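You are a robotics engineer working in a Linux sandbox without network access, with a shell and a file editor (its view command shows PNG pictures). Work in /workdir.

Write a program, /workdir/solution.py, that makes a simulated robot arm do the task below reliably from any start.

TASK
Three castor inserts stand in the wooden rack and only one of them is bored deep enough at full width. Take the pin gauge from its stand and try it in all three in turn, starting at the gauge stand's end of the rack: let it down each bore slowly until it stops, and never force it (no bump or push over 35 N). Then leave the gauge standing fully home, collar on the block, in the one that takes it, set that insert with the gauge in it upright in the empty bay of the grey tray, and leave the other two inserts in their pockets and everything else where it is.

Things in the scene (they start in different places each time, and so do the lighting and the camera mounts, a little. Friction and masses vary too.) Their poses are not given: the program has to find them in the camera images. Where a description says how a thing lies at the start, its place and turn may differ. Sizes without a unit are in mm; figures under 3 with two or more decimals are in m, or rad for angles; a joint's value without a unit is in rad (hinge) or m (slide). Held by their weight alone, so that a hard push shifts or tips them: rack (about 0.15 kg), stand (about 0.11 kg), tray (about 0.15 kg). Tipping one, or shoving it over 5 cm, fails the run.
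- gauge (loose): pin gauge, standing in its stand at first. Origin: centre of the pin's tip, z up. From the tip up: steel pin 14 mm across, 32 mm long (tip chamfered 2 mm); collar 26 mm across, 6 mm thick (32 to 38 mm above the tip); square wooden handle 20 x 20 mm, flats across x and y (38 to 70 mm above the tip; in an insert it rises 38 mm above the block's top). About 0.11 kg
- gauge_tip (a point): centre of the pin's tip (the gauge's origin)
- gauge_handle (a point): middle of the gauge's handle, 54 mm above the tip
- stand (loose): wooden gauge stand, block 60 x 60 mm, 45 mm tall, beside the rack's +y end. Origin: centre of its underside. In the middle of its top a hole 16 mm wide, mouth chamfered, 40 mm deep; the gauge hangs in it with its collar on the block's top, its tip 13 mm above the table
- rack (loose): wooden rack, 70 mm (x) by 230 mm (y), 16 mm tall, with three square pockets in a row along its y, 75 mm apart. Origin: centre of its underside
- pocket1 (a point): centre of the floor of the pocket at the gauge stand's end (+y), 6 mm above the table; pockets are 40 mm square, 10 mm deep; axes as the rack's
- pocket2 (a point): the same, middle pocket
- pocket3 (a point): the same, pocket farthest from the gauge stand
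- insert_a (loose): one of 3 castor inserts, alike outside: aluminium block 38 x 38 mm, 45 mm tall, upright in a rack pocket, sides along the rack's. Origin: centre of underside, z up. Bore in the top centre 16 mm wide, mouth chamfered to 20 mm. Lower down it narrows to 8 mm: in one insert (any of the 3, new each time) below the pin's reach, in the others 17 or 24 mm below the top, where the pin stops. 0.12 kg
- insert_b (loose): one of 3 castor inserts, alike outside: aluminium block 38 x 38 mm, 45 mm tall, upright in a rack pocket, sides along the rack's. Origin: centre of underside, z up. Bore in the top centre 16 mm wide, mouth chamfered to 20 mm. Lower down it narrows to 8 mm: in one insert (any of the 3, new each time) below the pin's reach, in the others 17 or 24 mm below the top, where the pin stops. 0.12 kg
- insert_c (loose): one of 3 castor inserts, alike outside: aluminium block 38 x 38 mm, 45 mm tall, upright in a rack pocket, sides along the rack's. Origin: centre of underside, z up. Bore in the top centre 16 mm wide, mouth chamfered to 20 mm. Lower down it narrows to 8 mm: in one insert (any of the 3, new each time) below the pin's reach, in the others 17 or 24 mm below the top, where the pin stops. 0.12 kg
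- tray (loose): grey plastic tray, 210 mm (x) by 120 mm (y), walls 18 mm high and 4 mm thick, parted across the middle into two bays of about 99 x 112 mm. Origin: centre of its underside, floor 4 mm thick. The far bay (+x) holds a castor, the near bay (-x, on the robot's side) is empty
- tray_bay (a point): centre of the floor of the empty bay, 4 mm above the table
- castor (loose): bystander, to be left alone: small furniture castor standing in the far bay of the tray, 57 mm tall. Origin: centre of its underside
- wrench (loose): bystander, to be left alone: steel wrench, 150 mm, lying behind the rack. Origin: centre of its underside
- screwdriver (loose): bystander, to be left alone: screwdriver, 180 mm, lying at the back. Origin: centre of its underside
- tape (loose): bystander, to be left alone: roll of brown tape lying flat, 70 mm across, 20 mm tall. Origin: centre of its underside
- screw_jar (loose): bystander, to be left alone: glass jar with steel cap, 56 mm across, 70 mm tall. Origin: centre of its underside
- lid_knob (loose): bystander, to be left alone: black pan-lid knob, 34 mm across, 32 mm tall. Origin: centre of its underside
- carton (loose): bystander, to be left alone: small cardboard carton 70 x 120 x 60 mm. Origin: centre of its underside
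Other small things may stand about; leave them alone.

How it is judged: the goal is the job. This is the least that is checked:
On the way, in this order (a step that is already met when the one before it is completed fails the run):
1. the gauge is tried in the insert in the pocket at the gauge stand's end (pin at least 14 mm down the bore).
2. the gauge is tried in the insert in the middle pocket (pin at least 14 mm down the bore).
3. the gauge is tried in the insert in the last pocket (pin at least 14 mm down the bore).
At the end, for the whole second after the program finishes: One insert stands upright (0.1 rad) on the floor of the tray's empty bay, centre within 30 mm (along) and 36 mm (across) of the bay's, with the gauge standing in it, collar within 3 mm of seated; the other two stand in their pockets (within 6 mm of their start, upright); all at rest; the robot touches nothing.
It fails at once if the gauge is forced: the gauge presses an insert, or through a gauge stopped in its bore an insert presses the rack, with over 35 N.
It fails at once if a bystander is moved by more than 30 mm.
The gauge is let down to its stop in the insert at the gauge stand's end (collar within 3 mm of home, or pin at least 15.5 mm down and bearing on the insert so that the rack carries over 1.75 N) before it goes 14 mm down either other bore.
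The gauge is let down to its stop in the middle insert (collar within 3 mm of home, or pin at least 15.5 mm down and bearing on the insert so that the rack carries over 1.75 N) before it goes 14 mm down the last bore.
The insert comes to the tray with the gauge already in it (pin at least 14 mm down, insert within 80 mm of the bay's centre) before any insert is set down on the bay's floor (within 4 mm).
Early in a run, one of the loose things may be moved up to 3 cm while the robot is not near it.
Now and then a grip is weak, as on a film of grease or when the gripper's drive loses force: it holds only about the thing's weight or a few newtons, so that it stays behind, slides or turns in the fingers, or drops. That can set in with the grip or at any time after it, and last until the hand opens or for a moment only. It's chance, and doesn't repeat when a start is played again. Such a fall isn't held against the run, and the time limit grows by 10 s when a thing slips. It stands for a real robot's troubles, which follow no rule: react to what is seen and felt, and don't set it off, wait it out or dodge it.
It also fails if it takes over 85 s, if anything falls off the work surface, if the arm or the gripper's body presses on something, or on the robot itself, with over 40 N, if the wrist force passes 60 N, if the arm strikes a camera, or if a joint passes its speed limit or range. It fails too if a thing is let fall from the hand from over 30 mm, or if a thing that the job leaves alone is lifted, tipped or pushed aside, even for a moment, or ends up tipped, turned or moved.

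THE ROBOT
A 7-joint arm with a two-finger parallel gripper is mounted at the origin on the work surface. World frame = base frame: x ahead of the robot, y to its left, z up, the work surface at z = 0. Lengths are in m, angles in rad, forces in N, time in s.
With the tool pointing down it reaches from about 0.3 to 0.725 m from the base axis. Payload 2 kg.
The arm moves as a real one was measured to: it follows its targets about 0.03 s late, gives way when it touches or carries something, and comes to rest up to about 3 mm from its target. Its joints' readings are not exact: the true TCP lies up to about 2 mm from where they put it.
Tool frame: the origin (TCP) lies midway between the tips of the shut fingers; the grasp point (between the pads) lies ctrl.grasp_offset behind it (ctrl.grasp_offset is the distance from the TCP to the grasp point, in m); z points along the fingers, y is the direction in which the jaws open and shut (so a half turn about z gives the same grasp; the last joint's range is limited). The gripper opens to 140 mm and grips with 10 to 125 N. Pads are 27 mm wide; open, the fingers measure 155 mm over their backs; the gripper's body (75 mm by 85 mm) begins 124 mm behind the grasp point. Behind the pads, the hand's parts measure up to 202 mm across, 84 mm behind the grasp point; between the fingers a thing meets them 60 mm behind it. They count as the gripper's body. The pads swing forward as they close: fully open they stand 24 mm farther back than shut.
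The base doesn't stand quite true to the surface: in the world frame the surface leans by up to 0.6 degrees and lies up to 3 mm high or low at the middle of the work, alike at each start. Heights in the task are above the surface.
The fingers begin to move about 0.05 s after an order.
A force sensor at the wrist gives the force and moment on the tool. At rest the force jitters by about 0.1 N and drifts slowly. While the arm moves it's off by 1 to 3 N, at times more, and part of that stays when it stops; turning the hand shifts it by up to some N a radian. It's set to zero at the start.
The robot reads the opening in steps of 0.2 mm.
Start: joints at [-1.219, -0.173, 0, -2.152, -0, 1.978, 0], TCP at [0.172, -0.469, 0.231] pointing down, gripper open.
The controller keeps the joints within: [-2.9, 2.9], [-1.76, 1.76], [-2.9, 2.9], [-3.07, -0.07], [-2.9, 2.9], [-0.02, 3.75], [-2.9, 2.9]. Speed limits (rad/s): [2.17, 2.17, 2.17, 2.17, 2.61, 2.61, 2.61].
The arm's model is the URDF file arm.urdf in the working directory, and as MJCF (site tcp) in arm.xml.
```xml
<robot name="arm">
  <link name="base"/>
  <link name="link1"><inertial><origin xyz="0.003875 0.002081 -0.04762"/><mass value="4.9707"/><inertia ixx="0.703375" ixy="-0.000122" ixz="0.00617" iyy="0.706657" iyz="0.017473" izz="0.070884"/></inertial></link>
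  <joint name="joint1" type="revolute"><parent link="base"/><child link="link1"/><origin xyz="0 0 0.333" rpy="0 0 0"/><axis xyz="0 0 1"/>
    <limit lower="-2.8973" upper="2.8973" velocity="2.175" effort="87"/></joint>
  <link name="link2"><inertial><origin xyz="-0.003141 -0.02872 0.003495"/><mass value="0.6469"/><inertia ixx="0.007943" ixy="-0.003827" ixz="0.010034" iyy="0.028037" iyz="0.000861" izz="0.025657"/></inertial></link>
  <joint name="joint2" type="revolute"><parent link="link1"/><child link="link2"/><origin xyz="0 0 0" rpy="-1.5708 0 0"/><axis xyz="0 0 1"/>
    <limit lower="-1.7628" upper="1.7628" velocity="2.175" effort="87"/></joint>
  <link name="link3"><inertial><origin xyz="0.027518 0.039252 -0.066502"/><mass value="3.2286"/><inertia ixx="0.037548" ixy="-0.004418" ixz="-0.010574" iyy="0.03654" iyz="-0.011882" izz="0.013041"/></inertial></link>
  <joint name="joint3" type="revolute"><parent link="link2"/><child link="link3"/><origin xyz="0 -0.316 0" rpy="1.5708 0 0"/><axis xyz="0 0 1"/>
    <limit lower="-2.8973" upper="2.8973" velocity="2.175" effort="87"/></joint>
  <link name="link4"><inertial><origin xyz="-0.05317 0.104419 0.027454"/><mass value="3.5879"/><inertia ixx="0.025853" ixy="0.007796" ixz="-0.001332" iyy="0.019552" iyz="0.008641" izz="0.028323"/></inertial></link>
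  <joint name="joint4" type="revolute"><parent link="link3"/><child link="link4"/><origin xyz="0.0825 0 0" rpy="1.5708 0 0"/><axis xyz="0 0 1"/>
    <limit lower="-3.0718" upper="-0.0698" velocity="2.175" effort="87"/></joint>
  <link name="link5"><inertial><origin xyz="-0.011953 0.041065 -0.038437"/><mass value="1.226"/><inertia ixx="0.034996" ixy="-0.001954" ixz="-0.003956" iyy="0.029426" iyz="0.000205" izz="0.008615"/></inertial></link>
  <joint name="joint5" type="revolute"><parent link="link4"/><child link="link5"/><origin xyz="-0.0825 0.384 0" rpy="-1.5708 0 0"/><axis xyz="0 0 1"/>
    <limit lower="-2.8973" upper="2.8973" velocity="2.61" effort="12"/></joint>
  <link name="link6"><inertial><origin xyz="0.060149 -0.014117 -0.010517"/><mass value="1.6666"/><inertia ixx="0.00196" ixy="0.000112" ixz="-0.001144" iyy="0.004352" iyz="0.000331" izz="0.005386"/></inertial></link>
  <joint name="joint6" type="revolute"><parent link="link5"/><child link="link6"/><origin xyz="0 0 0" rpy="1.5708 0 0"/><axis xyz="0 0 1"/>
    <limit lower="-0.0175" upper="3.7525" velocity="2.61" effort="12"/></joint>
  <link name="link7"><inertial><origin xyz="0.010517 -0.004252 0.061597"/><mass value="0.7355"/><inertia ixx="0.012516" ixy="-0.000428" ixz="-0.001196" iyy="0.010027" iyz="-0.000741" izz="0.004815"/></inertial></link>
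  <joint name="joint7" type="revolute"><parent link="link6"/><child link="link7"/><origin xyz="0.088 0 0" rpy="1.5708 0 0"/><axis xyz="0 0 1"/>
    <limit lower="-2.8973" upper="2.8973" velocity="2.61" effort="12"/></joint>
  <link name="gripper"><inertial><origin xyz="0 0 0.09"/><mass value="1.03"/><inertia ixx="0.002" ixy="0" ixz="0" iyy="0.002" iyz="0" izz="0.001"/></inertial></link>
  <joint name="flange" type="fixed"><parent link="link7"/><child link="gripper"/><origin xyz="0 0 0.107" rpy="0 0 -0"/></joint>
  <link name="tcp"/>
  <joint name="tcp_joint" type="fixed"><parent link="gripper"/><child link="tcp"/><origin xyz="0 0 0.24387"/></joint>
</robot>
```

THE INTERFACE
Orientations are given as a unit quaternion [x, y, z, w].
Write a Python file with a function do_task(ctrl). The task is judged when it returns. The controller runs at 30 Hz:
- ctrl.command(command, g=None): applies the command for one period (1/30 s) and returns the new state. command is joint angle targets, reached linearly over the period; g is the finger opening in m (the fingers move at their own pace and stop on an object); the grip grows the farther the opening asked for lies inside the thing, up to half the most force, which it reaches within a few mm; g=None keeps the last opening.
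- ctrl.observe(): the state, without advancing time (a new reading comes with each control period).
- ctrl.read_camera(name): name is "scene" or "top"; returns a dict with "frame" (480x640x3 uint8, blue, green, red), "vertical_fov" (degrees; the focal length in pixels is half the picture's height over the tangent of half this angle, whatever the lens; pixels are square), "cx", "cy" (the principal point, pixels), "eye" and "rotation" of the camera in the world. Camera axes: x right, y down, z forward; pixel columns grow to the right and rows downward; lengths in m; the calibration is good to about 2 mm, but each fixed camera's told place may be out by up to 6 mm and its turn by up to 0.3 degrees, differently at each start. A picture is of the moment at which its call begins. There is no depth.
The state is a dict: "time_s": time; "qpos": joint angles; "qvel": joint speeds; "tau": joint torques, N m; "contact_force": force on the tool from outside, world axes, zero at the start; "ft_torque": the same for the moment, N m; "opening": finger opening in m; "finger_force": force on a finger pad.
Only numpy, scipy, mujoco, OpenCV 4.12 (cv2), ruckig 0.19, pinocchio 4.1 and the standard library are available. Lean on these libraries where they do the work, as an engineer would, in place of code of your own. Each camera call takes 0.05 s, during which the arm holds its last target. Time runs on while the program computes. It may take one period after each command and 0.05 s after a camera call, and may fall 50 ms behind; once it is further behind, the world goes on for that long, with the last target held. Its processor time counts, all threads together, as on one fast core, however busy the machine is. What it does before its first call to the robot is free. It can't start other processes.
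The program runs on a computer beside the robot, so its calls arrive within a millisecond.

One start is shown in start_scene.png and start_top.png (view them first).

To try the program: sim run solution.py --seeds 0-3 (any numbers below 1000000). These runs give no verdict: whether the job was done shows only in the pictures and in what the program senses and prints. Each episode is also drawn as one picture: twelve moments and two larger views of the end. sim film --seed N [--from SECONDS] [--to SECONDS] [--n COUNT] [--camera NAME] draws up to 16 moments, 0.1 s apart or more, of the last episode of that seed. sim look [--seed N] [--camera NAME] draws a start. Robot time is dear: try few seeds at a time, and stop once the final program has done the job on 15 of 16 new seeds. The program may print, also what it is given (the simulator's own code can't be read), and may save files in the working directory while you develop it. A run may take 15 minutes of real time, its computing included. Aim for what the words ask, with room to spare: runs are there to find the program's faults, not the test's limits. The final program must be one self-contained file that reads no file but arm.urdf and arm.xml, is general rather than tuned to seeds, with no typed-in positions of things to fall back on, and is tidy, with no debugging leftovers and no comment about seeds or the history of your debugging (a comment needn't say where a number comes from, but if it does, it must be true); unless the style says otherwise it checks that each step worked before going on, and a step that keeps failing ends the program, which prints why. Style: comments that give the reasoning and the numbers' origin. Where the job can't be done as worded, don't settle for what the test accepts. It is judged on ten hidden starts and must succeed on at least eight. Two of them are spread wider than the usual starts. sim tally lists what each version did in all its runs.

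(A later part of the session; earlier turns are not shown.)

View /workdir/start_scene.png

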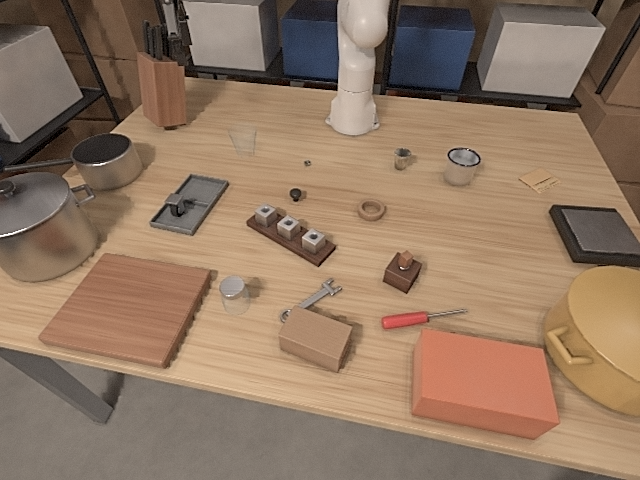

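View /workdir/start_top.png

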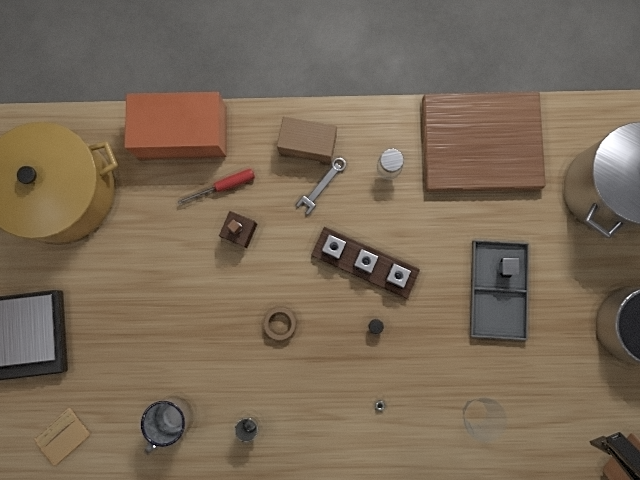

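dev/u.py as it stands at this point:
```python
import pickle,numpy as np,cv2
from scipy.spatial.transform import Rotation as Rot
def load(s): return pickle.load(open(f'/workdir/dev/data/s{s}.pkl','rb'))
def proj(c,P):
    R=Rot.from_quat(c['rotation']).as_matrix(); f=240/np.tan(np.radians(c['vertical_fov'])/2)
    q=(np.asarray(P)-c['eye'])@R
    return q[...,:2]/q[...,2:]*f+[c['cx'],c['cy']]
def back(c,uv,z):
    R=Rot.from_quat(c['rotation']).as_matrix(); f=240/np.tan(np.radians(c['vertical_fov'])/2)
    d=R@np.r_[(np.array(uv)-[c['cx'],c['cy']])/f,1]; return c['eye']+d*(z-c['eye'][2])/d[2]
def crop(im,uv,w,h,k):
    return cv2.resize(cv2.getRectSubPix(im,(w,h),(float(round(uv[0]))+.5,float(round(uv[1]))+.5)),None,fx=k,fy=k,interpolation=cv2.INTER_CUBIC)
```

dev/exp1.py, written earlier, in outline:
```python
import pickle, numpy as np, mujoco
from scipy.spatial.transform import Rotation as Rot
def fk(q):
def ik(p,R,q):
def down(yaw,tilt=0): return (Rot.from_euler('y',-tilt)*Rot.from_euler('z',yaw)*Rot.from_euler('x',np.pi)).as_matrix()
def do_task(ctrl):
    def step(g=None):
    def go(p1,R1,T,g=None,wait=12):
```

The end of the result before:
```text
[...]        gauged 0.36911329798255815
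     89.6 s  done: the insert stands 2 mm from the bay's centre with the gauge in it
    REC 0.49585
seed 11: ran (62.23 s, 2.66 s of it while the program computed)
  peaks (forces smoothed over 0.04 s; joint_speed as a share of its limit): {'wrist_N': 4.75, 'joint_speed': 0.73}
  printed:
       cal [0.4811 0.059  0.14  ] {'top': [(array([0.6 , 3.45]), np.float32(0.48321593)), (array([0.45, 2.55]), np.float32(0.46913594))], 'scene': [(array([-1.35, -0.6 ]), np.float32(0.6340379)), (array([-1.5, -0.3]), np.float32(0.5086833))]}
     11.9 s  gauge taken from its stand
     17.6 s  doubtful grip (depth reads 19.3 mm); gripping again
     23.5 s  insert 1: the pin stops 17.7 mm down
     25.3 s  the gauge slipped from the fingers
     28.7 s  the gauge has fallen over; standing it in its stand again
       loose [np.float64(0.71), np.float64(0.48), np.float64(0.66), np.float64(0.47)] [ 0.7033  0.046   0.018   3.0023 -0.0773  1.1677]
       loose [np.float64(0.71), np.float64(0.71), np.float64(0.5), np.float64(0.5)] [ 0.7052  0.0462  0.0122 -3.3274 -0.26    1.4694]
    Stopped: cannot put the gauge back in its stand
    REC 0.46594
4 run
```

```bash
cd /workdir; cat > dev/ff.py <<'E'
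import sys; sys.path.insert(0,'dev')
from u import *
from exp1 import fk
for s in sys.argv[1:]:
    log,pics=pickle.load(open(f'dev/data/run{s}.pkl','rb')); prev=None; print('seed',s)
    for q,g,st in log:
        k=(0 if st['finger_force']<.01 else 1 if st['finger_force']<30 else 2, g in(.01,.028) or abs(g-.028)<1e-9)
        if k!=prev and (k[1] or (prev and prev[1])): print('  ',round(st['time_s'],2),'g',round(g,4),round(st['opening'],4),round(st['finger_force'],1),np.round(1e3*fk(st['qpos'])[0]))
        prev=k
E
python dev/ff.py 8 9 10 11; sim film --seed 9 --from 22 --to 45 --n 16;  sim film --seed 11 --from 28 --to 61 --n 16
```

```text
seed 8
   11.28 g 0.028 0.0308 0.0 [472. 172.  53.]
   11.31 g 0.027 0.0286 0.0 [472. 172.  53.]
   11.68 g 0.01 0.0187 37.5 [472. 171.  53.]
   14.19 g 0.01 0.0196 8.2 [508.  28. 122.]
   14.22 g 0.01 0.0173 65.9 [508.  28. 122.]
   18.36 g 0.04 0.0173 66.5 [508.  26.  61.]
   25.02 g 0.028 0.0308 0.0 [508.  26.  58.]
   25.06 g 0.027 0.0286 0.0 [508.  26.  58.]
   25.43 g 0.01 0.0187 37.5 [508.  26.  59.]
   32.34 g 0.026 0.0178 60.9 [503. -52. 121.]
   32.61 g 0.01 0.0261 0.0 [503. -90. 122.]
   35.98 g 0.042 0.0099 0.0 [292. -71. 237.]
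   40.38 g 0.028 0.0322 0.0 [ 503. -140.   61.]
   40.41 g 0.027 0.0286 0.0 [ 503. -140.   61.]
   40.77 g 0.01 0.0182 30.3 [ 503. -140.   61.]
   53.14 g 0.042 0.0166 61.7 [472. 170.  71.]
   62.11 g 0.028 0.0308 0.0 [472. 172.  53.]
   62.14 g 0.027 0.0286 0.0 [472. 172.  53.]
   62.51 g 0.01 0.0187 37.5 [472. 171.  53.]
   62.71 g 0.01 0.0189 25.9 [472. 171.  53.]
   68.62 g 0.04 0.0193 20.6 [ 502. -124.   72.]
   73.89 g 0.028 0.0308 0.0 [ 502. -124.   73.]
   73.92 g 0.027 0.0286 0.0 [ 502. -124.   73.]
   74.29 g 0.01 0.0187 37.8 [ 502. -124.   73.]
   80.91 g 0.058 0.0178 61.7 [508.  26.  58.]
   83.29 g 0.028 0.0364 37.3 [508.  26.  24.]
   89.72 g 0.058 0.0355 62.0 [ 510. -340.   22.]
seed 9
   11.09 g 0.028 0.0308 0.0 [412. 347.  53.]
   11.12 g 0.027 0.0286 0.0 [412. 347.  53.]
   11.49 g 0.01 0.0187 37.6 [412. 347.  53.]
   18.57 g 0.026 0.0178 60.9 [550. 117. 121.]
   18.84 g 0.01 0.0261 0.0 [555.  77. 123.]
   19.48 g 0.0 0.0099 0.0 [555.  73. 132.]
   30.12 g 0.028 0.0322 0.0 [476.  74.  12.]
   30.15 g 0.027 0.0286 0.0 [476.  74.  12.]
   30.52 g 0.01 0.0182 29.8 [476.  74.  12.]
   30.55 g 0.01 0.0164 59.4 [477.  74.  12.]
seed 10
   11.46 g 0.028 0.0308 0.0 [445. 350.  53.]
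   11.49 g 0.027 0.0286 0.0 [445. 350.  53.]
   11.86 g 0.01 0.0187 37.5 [445. 350.  53.]
   13.79 g 0.026 0.0178 60.9 [495. 247. 122.]
   14.06 g 0.01 0.0261 0.0 [525. 182. 123.]
   17.03 g 0.042 0.0099 0.0 [289.  83. 238.]
   21.6 g 0.028 0.0322 0.0 [548. 233.  25.]
   21.63 g 0.027 0.0286 0.0 [548. 233.  25.]
   22.0 g 0.01 0.0178 16.7 [548. 233.  25.]
   22.03 g 0.01 0.0158 39.1 [548. 233.  25.]
   22.2 g 0.042 0.013 61.1 [548. 233.  25.]
   30.7 g 0.028 0.0322 0.0 [549. 232.  10.]
   30.73 g 0.027 0.0286 0.0 [549. 232.  10.]
   31.1 g 0.01 0.0182 29.9 [549. 232.  10.]
   31.13 g 0.01 0.0164 60.9 [549. 232.  10.]
   41.73 g 0.042 0.0164 61.8 [445. 356.  73.]
   51.27 g 0.028 0.0308 0.0 [445. 350.  53.]
   51.3 g 0.027 0.0286 0.0 [445. 350.  53.]
   51.67 g 0.01 0.0187 37.5 [445. 350.  53.]
   51.9 g 0.01 0.0189 27.0 [445. 350.  53.]
   61.48 g 0.01 0.0191 31.7 [539. 155.  72.]
   61.52 g 0.01 0.0191 28.8 [539. 155.  72.]
   61.72 g 0.04 0.0191 26.1 [539. 155.  72.]
   66.95 g 0.028 0.0308 0.0 [539. 155.  74.]
   66.98 g 0.027 0.0286 0.0 [539. 155.  74.]
   67.35 g 0.01 0.0185 36.4 [539. 155.  74.]
   79.02 g 0.058 0.0182 42.8 [548.   5.  60.]
   81.47 g 0.028 0.0364 37.0 [548.   5.  24.]
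   83.17 g 0.028 0.0374 16.1 [534. -30.  98.]
   83.2 g 0.028 0.0349 63.7 [532. -37.  98.]
   87.57 g 0.058 0.0349 68.7 [ 383. -419.   28.]
seed 11
   11.38 g 0.028 0.0308 0.0 [484. 253.  53.]
   11.41 g 0.027 0.0286 0.0 [484. 253.  53.]
   11.78 g 0.01 0.0187 39.3 [485. 253.  53.]
   11.97 g 0.01 0.0191 22.5 [485. 253.  53.]
   17.62 g 0.04 0.0196 15.1 [607.  82.  71.]
   22.96 g 0.028 0.0308 0.0 [607.  82.  73.]
   22.99 g 0.027 0.0286 0.0 [607.  82.  73.]
   23.36 g 0.01 0.0187 37.7 [607.  82.  73.]
   24.73 g 0.026 0.0175 61.3 [608.  63. 121.]
   24.99 g 0.01 0.0261 0.0 [611.  19. 122.]
   25.69 g 0.0 0.0099 0.0 [611.   7. 131.]
   36.69 g 0.028 0.0322 0.0 [707.  45.  14.]
   36.73 g 0.027 0.0286 0.0 [707.  45.  14.]
   37.09 g 0.01 0.0182 27.5 [707.  45.  14.]
   37.12 g 0.01 0.0162 55.0 [707.  45.  14.]
   37.29 g 0.042 0.016 62.3 [707.  45.  15.]
   45.83 g 0.028 0.0322 0.0 [709.  45.  11.]
   45.86 g 0.027 0.0286 0.0 [709.  45.  11.]
   46.23 g 0.01 0.0182 28.5 [709.  46.  11.]
   46.26 g 0.01 0.0164 58.1 [709.  46.  12.]
   46.46 g 0.01 0.0193 12.4 [709.  46.  12.]
   46.66 g 0.01 0.016 64.8 [710.  46.  16.]
picture: /workdir/pics/part_0_9.png
picture: /workdir/pics/part_1_11.png
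```

View /workdir/pics/part_0_9.png

View /workdir/pics/part_1_11.png

```bash
cd /workdir; python - <<'E'
import sys; sys.path.insert(0,'dev')
from u import *
from exp1 import fk
for s,a,b,n in ((11,11.7,17.7,5),(8,14.0,14.5,1),(10,67.3,79,10),(10,83,83.4,1),(11,46.2,46.9,1),(9,36,45,6)):
    log,pics=pickle.load(open(f'dev/data/run{s}.pkl','rb')); print('seed',s)
    for q,g,st in [x for x in log if a<x[2]['time_s']<b][::n]: print('  ',round(st['time_s'],2),round(1e3*st['opening'],1),round(st['finger_force'],1),np.round(1e3*fk(st['qpos'])[0]),np.round(st['contact_force'],1))
E
```

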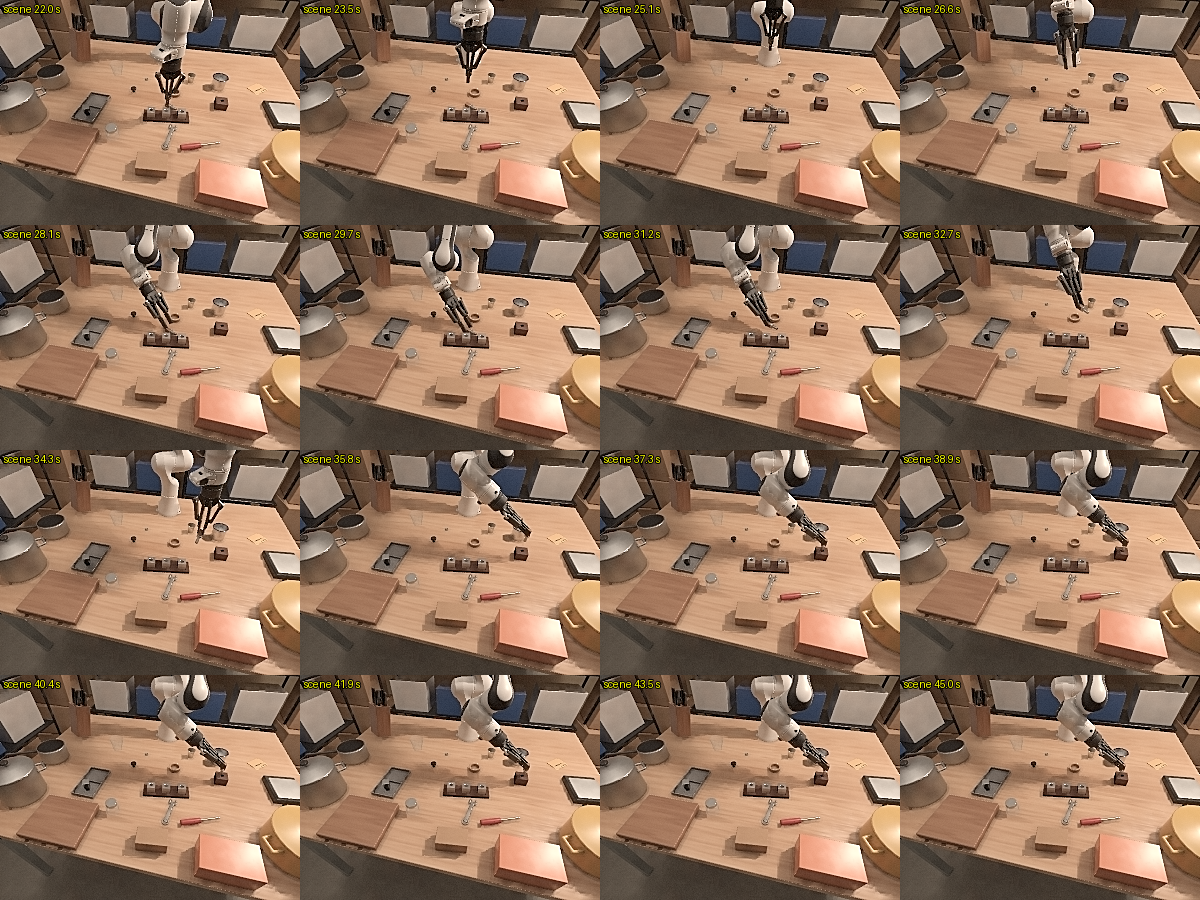

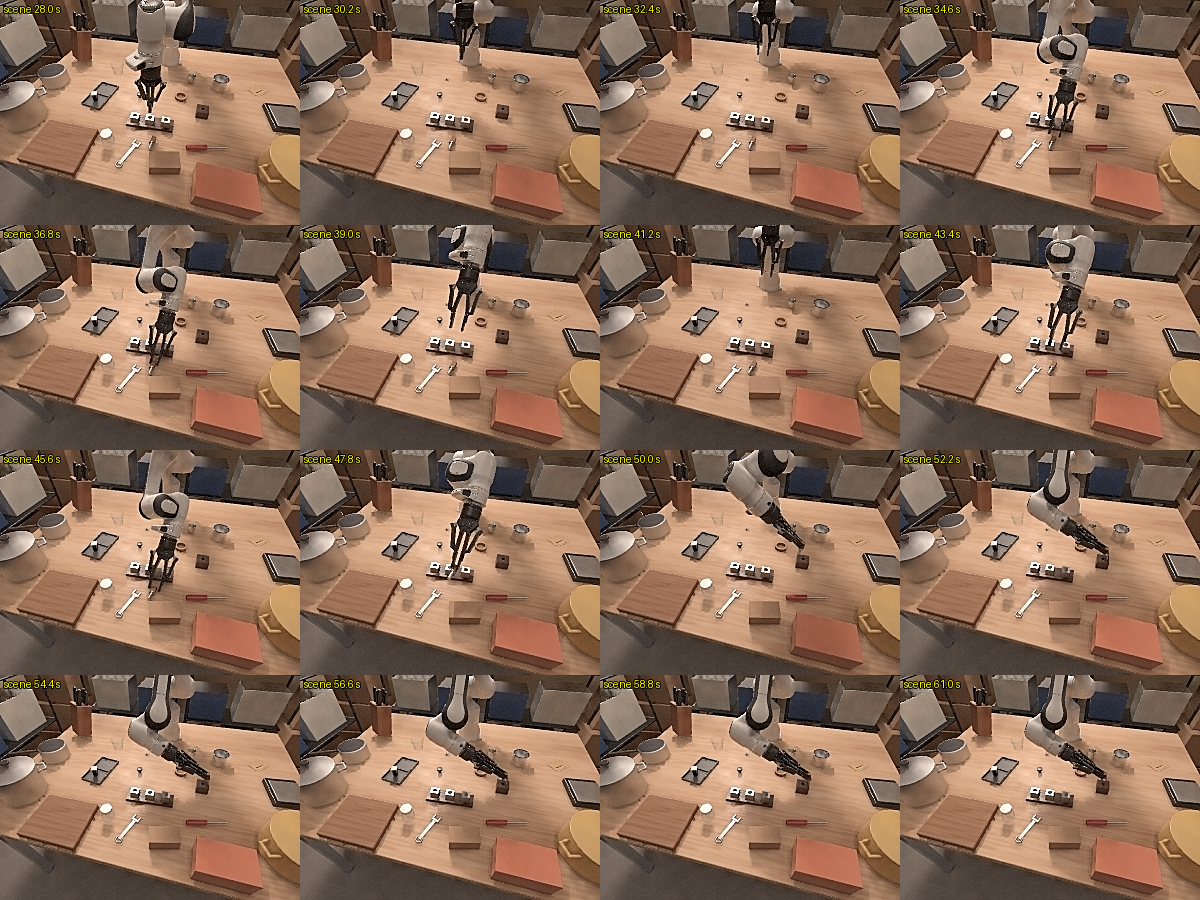

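```text
seed 11
   11.71 19.8 16.4 [485. 253.  53.] [ 0.5 -0.   0.8]
   11.88 17.8 60.9 [485. 253.  53.] [ 0.4 -0.1  0.4]
   12.04 19.3 15.6 [484. 253.  53.] [ 0.1  0.3 -0.9]
   12.21 19.3 15.0 [485. 253.  57.] [ 0.4  0.2 -3. ]
   12.38 19.3 15.0 [485. 253.  78.] [-0.3 -0.1 -0.1]
   12.54 19.3 15.0 [485. 253.  94.] [-0.3 -0.8  0.1]
   12.71 19.3 15.0 [485. 253. 110.] [ 0.4 -0.2 -2.1]
   12.88 19.3 15.0 [484. 252. 123.] [0.2 0.4 0.8]
   13.04 19.3 15.0 [483. 252. 121.] [ 0.3 -0.4 -0.8]
   13.21 19.3 15.0 [486. 249. 122.] [-1.3  1.3 -0.3]
   13.38 19.3 15.0 [502. 229. 122.] [-0.1  0.7 -1.3]
   13.54 19.3 15.0 [525. 195. 121.] [-1.2  0.1 -0.1]
   13.71 19.3 15.0 [556. 151. 122.] [-0.9 -0.7 -0.7]
   13.88 19.3 15.0 [584. 111. 121.] [ 3.1 -0.6 -1. ]
   14.04 19.3 15.0 [600.  90. 121.] [0.5 0.7 0.3]
   14.21 19.3 15.0 [607.  81. 121.] [ 0.6 -1.1 -0.9]
   14.43 19.3 15.0 [607.  84. 122.] [-0.2  0.2 -0.9]
   14.59 19.3 15.0 [607.  82. 122.] [ 0.3 -0.1 -0.6]
   14.76 19.3 15.0 [607.  82. 122.] [-0.   0.4 -0.1]
   14.93 19.3 15.1 [605.  82. 117.] [0.5 0.2 0.2]
   15.09 19.3 15.1 [606.  82. 110.] [ 0.2  0.4 -0.9]
   15.26 19.3 15.1 [606.  82. 105.] [-0.3  0.1 -0.4]
   15.43 19.3 15.1 [606.  82.  99.] [-0.1  0.2 -1. ]
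   15.59 19.3 15.0 [607.  82.  94.] [ 0.4 -0.  -1.1]
   15.76 19.3 15.1 [607.  82.  92.] [ 0.3 -0.5 -0.4]
   15.93 19.3 15.1 [607.  82.  90.] [ 0.3 -0.5 -0.7]
   16.09 19.3 15.1 [607.  82.  87.] [ 0.2  0.4 -0.9]
   16.26 19.3 15.0 [607.  82.  85.] [ 0.8 -0.6 -1. ]
   16.43 19.3 15.0 [607.  82.  83.] [ 0.   0.2 -0.6]
   16.59 19.3 15.0 [607.  82.  80.] [ 0.3 -0.2 -0.8]
   16.76 19.3 15.0 [607.  82.  78.] [-0.4  0.2 -0.7]
   16.93 19.3 15.0 [607.  82.  76.] [ 0.1  0.2 -0.6]
   17.09 19.3 15.0 [607.  82.  73.] [ 0.4  0.2 -0.7]
   17.26 19.3 15.4 [607.  82.  73.] [-0.  -0.3  2. ]
   17.43 19.3 18.6 [607.  82.  71.] [-0.2 -0.2  5.2]
   17.59 19.6 15.1 [607.  82.  71.] [-0.2 -0.1  4.2]
seed 8
   14.01 17.8 60.9 [508.  26. 122.] [ 0.8 -0.6 -1. ]
   14.04 17.6 61.2 [508.  26. 122.] [ 0.7 -0.3 -1. ]
   14.07 17.6 61.2 [508.  26. 122.] [-0.1 -0.1 -0.9]
   14.11 18.7 32.4 [508.  26. 122.] [-0.   0.7 -1. ]
   14.19 19.6 8.2 [508.  28. 122.] [ 0.7  0.6 -0.6]
   14.22 17.3 65.9 [508.  28. 122.] [ 0.7  0.1 -1.4]
   14.26 17.3 65.9 [508.  28. 122.] [ 0.8  0.2 -0.9]
   14.29 17.3 65.9 [508.  27. 122.] [ 0.8  0.3 -1.2]
   14.32 17.3 65.9 [508.  27. 122.] [ 0.9  0.4 -0.9]
   14.36 17.3 65.9 [508.  27. 122.] [ 0.5  0.7 -0.8]
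   14.39 17.3 65.9 [508.  27. 122.] [ 0.9 -0.  -1.1]
   14.43 17.3 65.9 [508.  27. 122.] [ 0.9 -0.3 -1.2]
   14.46 17.3 65.9 [508.  27. 122.] [ 1.   0.1 -1.1]
   14.49 17.3 65.9 [508.  27. 122.] [ 0.8  0.2 -1. ]
seed 10
   67.32 19.1 23.6 [539. 155.  74.] [ 0.2 -0.6  0.8]
   67.65 17.6 62.0 [539. 155.  74.] [-0.3 -0.9 -0.6]
   67.98 18.2 42.9 [539. 155. 103.] [ 1.8 -1.7  0.7]
   68.32 18.2 42.9 [539. 155. 123.] [-0.2 -0.8 -0.1]
   68.65 18.2 42.9 [539. 146. 122.] [-0.5  0.8 -1.4]
   68.98 18.2 42.9 [542.  93. 122.] [ 0.5 -1.4 -1.9]
   69.37 18.2 42.9 [543.  81. 122.] [-0.3  0.  -1.1]
   69.7 18.2 42.9 [543.  80. 122.] [ 0.3 -0.6 -1. ]
   70.03 18.2 42.9 [543.  80. 112.] [-0.6 -0.2 -1.1]
   70.37 18.2 42.9 [543.  80. 101.] [-0.2 -0.9 -1.3]
   70.7 18.2 42.9 [543.  80.  92.] [-0.2 -0.6 -1.3]
   71.03 18.2 43.0 [543.  80.  88.] [ 0.5 -0.8 -1. ]
   71.37 18.2 43.0 [543.  80.  83.] [ 0.7 -0.3 -0.9]
   71.7 18.2 42.9 [543.  80.  79.] [ 0.3 -0.5 -0.7]
   72.03 18.2 42.9 [543.  80.  74.] [ 0.4 -1.  -1.5]
   72.37 18.2 43.0 [543.  80.  70.] [ 0.  -0.3 -0.6]
   72.7 18.2 42.9 [543.  80.  67.] [-1.2 -1.   3.5]
   73.03 18.2 43.0 [543.  80.  67.] [-1.2 -1.1  4.9]
   73.37 18.2 42.5 [545.  80.  83.] [-0.4  0.5 -1.3]
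   73.7 18.2 42.5 [544.  80. 116.] [ 0.6  0.5 -1.2]
   74.03 18.2 42.5 [542.  79. 121.] [-0.   1.4 -0.9]
   74.37 18.2 42.5 [546.  39. 121.] [ 1.2 -0.7 -2.7]
   74.7 18.2 42.5 [548.   4. 121.] [ 0.2 -1.6 -1.3]
   75.08 18.2 42.5 [548.   6. 122.] [-0.  -0.3 -1.3]
   75.42 18.2 42.5 [546.   5. 121.] [-0.3 -0.3 -0.2]
   75.75 18.2 42.5 [547.   5. 108.] [ 0.7 -0.3 -0.9]
   76.08 18.2 42.5 [547.   5.  96.] [ 0.1  0.1 -1.3]
   76.42 18.2 42.5 [547.   5.  92.] [ 0.2 -0.7 -1. ]
   76.75 18.2 42.4 [548.   5.  87.] [ 0.4 -0.5 -0.7]
   77.08 18.2 42.3 [547.   5.  82.] [ 0.4 -0.5 -1. ]
   77.42 18.2 42.3 [547.   5.  77.] [ 0.4 -0.6 -0.9]
   77.75 18.2 42.3 [547.   5.  73.] [ 0.3 -0.2 -1.3]
   78.08 18.2 42.4 [547.   5.  68.] [-0.  -0.6 -0.5]
   78.42 18.2 42.3 [547.   5.  64.] [ 0.  -0.3 -0.7]
   78.75 18.2 42.7 [547.   5.  60.] [-0.8 -0.3  3.3]
seed 10
   83.03 35.5 61.7 [544.  -8.  98.] [ 1.1  2.3 -2.4]
   83.07 35.5 62.0 [542. -13.  98.] [ 0.1  1.7 -2.9]
   83.1 35.5 62.0 [539. -18.  98.] [ 0.4  1.9 -1.9]
   83.13 36.7 32.0 [537. -24.  98.] [-0.2  2.7 -2.5]
   83.17 37.4 16.1 [534. -30.  98.] [ 0.8  1.7 -0.8]
   83.2 34.9 63.7 [532. -37.  98.] [ 0.5  0.4 -3.5]
   83.23 34.9 68.1 [529. -43.  98.] [ 0.2  0.1 -1.9]
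   83.27 34.9 68.1 [526. -50.  98.] [ 1.   1.3 -4.3]
   83.3 34.9 68.1 [524. -57.  98.] [ 0.9  2.  -6. ]
   83.33 34.9 68.1 [521. -64.  98.] [-0.5  1.5 -4.4]
   83.37 34.9 68.1 [518. -71.  98.] [-0.6  0.8 -3. ]
seed 11
   46.23 18.2 28.5 [709.  46.  11.] [-0.6 -0.1  1.3]
   46.26 16.4 58.1 [709.  46.  12.] [-1.3 -0.1  2.9]
   46.29 16.2 61.8 [709.  46.  12.] [ 0.1 -0.4  0.4]
   46.33 16.2 61.8 [709.  46.  12.] [-0.2 -0.2  0.2]
   46.36 16.2 61.4 [709.  46.  12.] [ 0.4 -0.4  0.3]
   46.39 16.2 61.4 [709.  46.  12.] [-0.3 -0.3  0.6]
   46.42 17.1 48.6 [709.  46.  12.] [ 0.1 -0.3 -0.2]
   46.46 19.3 12.4 [709.  46.  12.] [-0.3 -0.3 -0.3]
   46.49 19.6 8.2 [709.  46.  12.] [ 0.  -0.1 -0.6]
   46.52 19.6 7.3 [709.  46.  12.] [ 0.1 -0.1 -0.2]
   46.56 19.6 7.1 [709.  46.  12.] [-0.3  0.2 -1. ]
   46.59 19.6 7.0 [710.  46.  13.] [-0.5 -0.1 -1. ]
   46.62 19.6 6.9 [710.  46.  14.] [ 0.8 -0.8 -1.3]
   46.66 16.0 64.8 [710.  46.  16.] [ 0.5 -0.6 -1.9]
   46.69 16.0 64.7 [711.  47.  20.] [ 0.2  0.6 -2. ]
   46.73 16.0 64.7 [711.  48.  24.] [ 1.1  0.  -3. ]
   46.76 16.0 64.7 [711.  48.  29.] [ 0.8  0.  -3. ]
   46.79 16.0 64.7 [711.  48.  34.] [-1.1  0.6 -1.4]
   46.83 16.0 64.7 [711.  48.  40.] [-1.3  0.7 -2.9]
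   46.86 16.0 64.7 [711.  48.  46.] [-0.4  1.  -2.4]
   46.89 16.0 64.8 [711.  47.  52.] [-2.  -0.4 -1.9]
seed 9
   36.02 16.4 61.6 [411. 344. 142.] [-0.8  0.1 -0.4]
   36.22 16.4 61.6 [410. 344. 113.] [-0.7  0.  -2.1]
   36.42 16.4 61.6 [412. 345. 106.] [-0.1 -0.4 -1.2]
   36.62 16.4 61.6 [412. 346. 106.] [-0.6 -0.2 -1.1]
   36.82 16.4 61.6 [412. 345. 106.] [-0.4 -0.3 -1.2]
   37.02 16.4 62.4 [411. 345. 101.] [ 0.2 -3.6  6.6]
   37.22 16.4 61.9 [412. 346. 101.] [-0.6 -0.5  1.4]
   37.42 16.4 62.0 [412. 346. 101.] [-0.6 -0.7  3.6]
   37.62 16.4 62.0 [412. 346. 101.] [-0.5 -1.1  3.8]
   37.82 16.4 61.8 [412. 346. 102.] [-0.1 -0.1 -0.9]
   38.02 16.4 61.7 [412. 345. 105.] [-0.2 -0.6 -1. ]
   38.22 16.4 61.7 [410. 347. 105.] [ 0.5  0.  -1.1]
   38.42 16.4 61.7 [411. 351. 106.] [-0.1  0.  -1.1]
   38.62 16.4 61.7 [411. 350. 104.] [ 0.  -0.3 -0.7]
   38.82 16.4 62.0 [412. 351. 101.] [-0.9 -0.3  3.1]
   39.02 16.4 61.9 [413. 351. 101.] [-0.2 -0.4  2.1]
   39.22 16.4 62.0 [413. 351. 101.] [-0.4 -0.4  3. ]
   39.42 16.4 61.9 [413. 351. 101.] [0.4 0.  2.5]
   39.62 16.4 61.7 [412. 350. 103.] [-0.1 -0.6 -1.9]
   39.82 16.4 61.7 [411. 349. 106.] [-1.   0.6 -1.7]
   40.02 16.4 61.7 [412. 340. 104.] [-0.3 -0.9 -1.9]
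   40.22 16.4 61.7 [411. 340. 106.] [-0.6 -0.1 -1.4]
   40.42 16.4 61.7 [410. 341. 106.] [-0.5  0.  -1. ]
   40.62 16.4 61.7 [411. 340. 106.] [-0.1 -0.2 -1.3]
   40.82 16.4 61.9 [411. 340. 102.] [-0.2 -1.7  0.4]
   41.02 16.4 62.0 [413. 341. 102.] [-1.  -0.3  2.9]
   41.22 16.4 62.0 [413. 341. 102.] [-0.9 -0.5  3. ]
   41.42 16.4 61.7 [412. 340. 102.] [-0.3  0.2 -1.6]
   41.62 16.4 61.7 [412. 340. 106.] [ 0.1 -0.4 -1.5]
   41.82 16.4 61.7 [409. 350. 106.] [ 0.4 -0.6 -0.9]
   42.02 16.4 61.7 [412. 356. 104.] [-0.7 -0.3 -1.2]
   42.22 16.4 61.7 [413. 355. 105.] [-0.  -0.2 -1.5]
   42.42 16.4 61.7 [411. 355. 105.] [ 0.2  0.3 -1.4]
   42.62 16.4 62.0 [410. 355. 102.] [-1.3 -0.7  2.7]
   42.82 16.4 61.9 [411. 356. 102.] [-0.4 -0.3  1.1]
   43.02 16.4 62.0 [411. 356. 102.] [-0.1 -0.8  3.2]
   43.22 16.4 62.0 [411. 356. 102.] [-0.6 -1.2  3.9]
   43.42 16.4 61.7 [412. 356. 102.] [-0.3  0.2 -1.2]
   43.62 16.4 61.7 [413. 355. 105.] [-0.  -0.1 -0.7]
   43.82 16.4 61.7 [412. 349. 104.] [ 0.2  0.6 -1.7]
   44.02 16.4 61.7 [412. 334. 107.] [ 0.3 -2.  -0.9]
   44.22 16.4 61.7 [409. 336. 106.] [ 0.   0.5 -1.1]
   44.42 16.4 61.7 [411. 336. 105.] [-0.1 -0.5 -1.2]
   44.62 16.4 61.7 [411. 335. 103.] [ 0.1 -0.3 -0.7]
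   44.82 16.4 61.9 [413. 336. 102.] [-0.6 -0.5  2.5]
```

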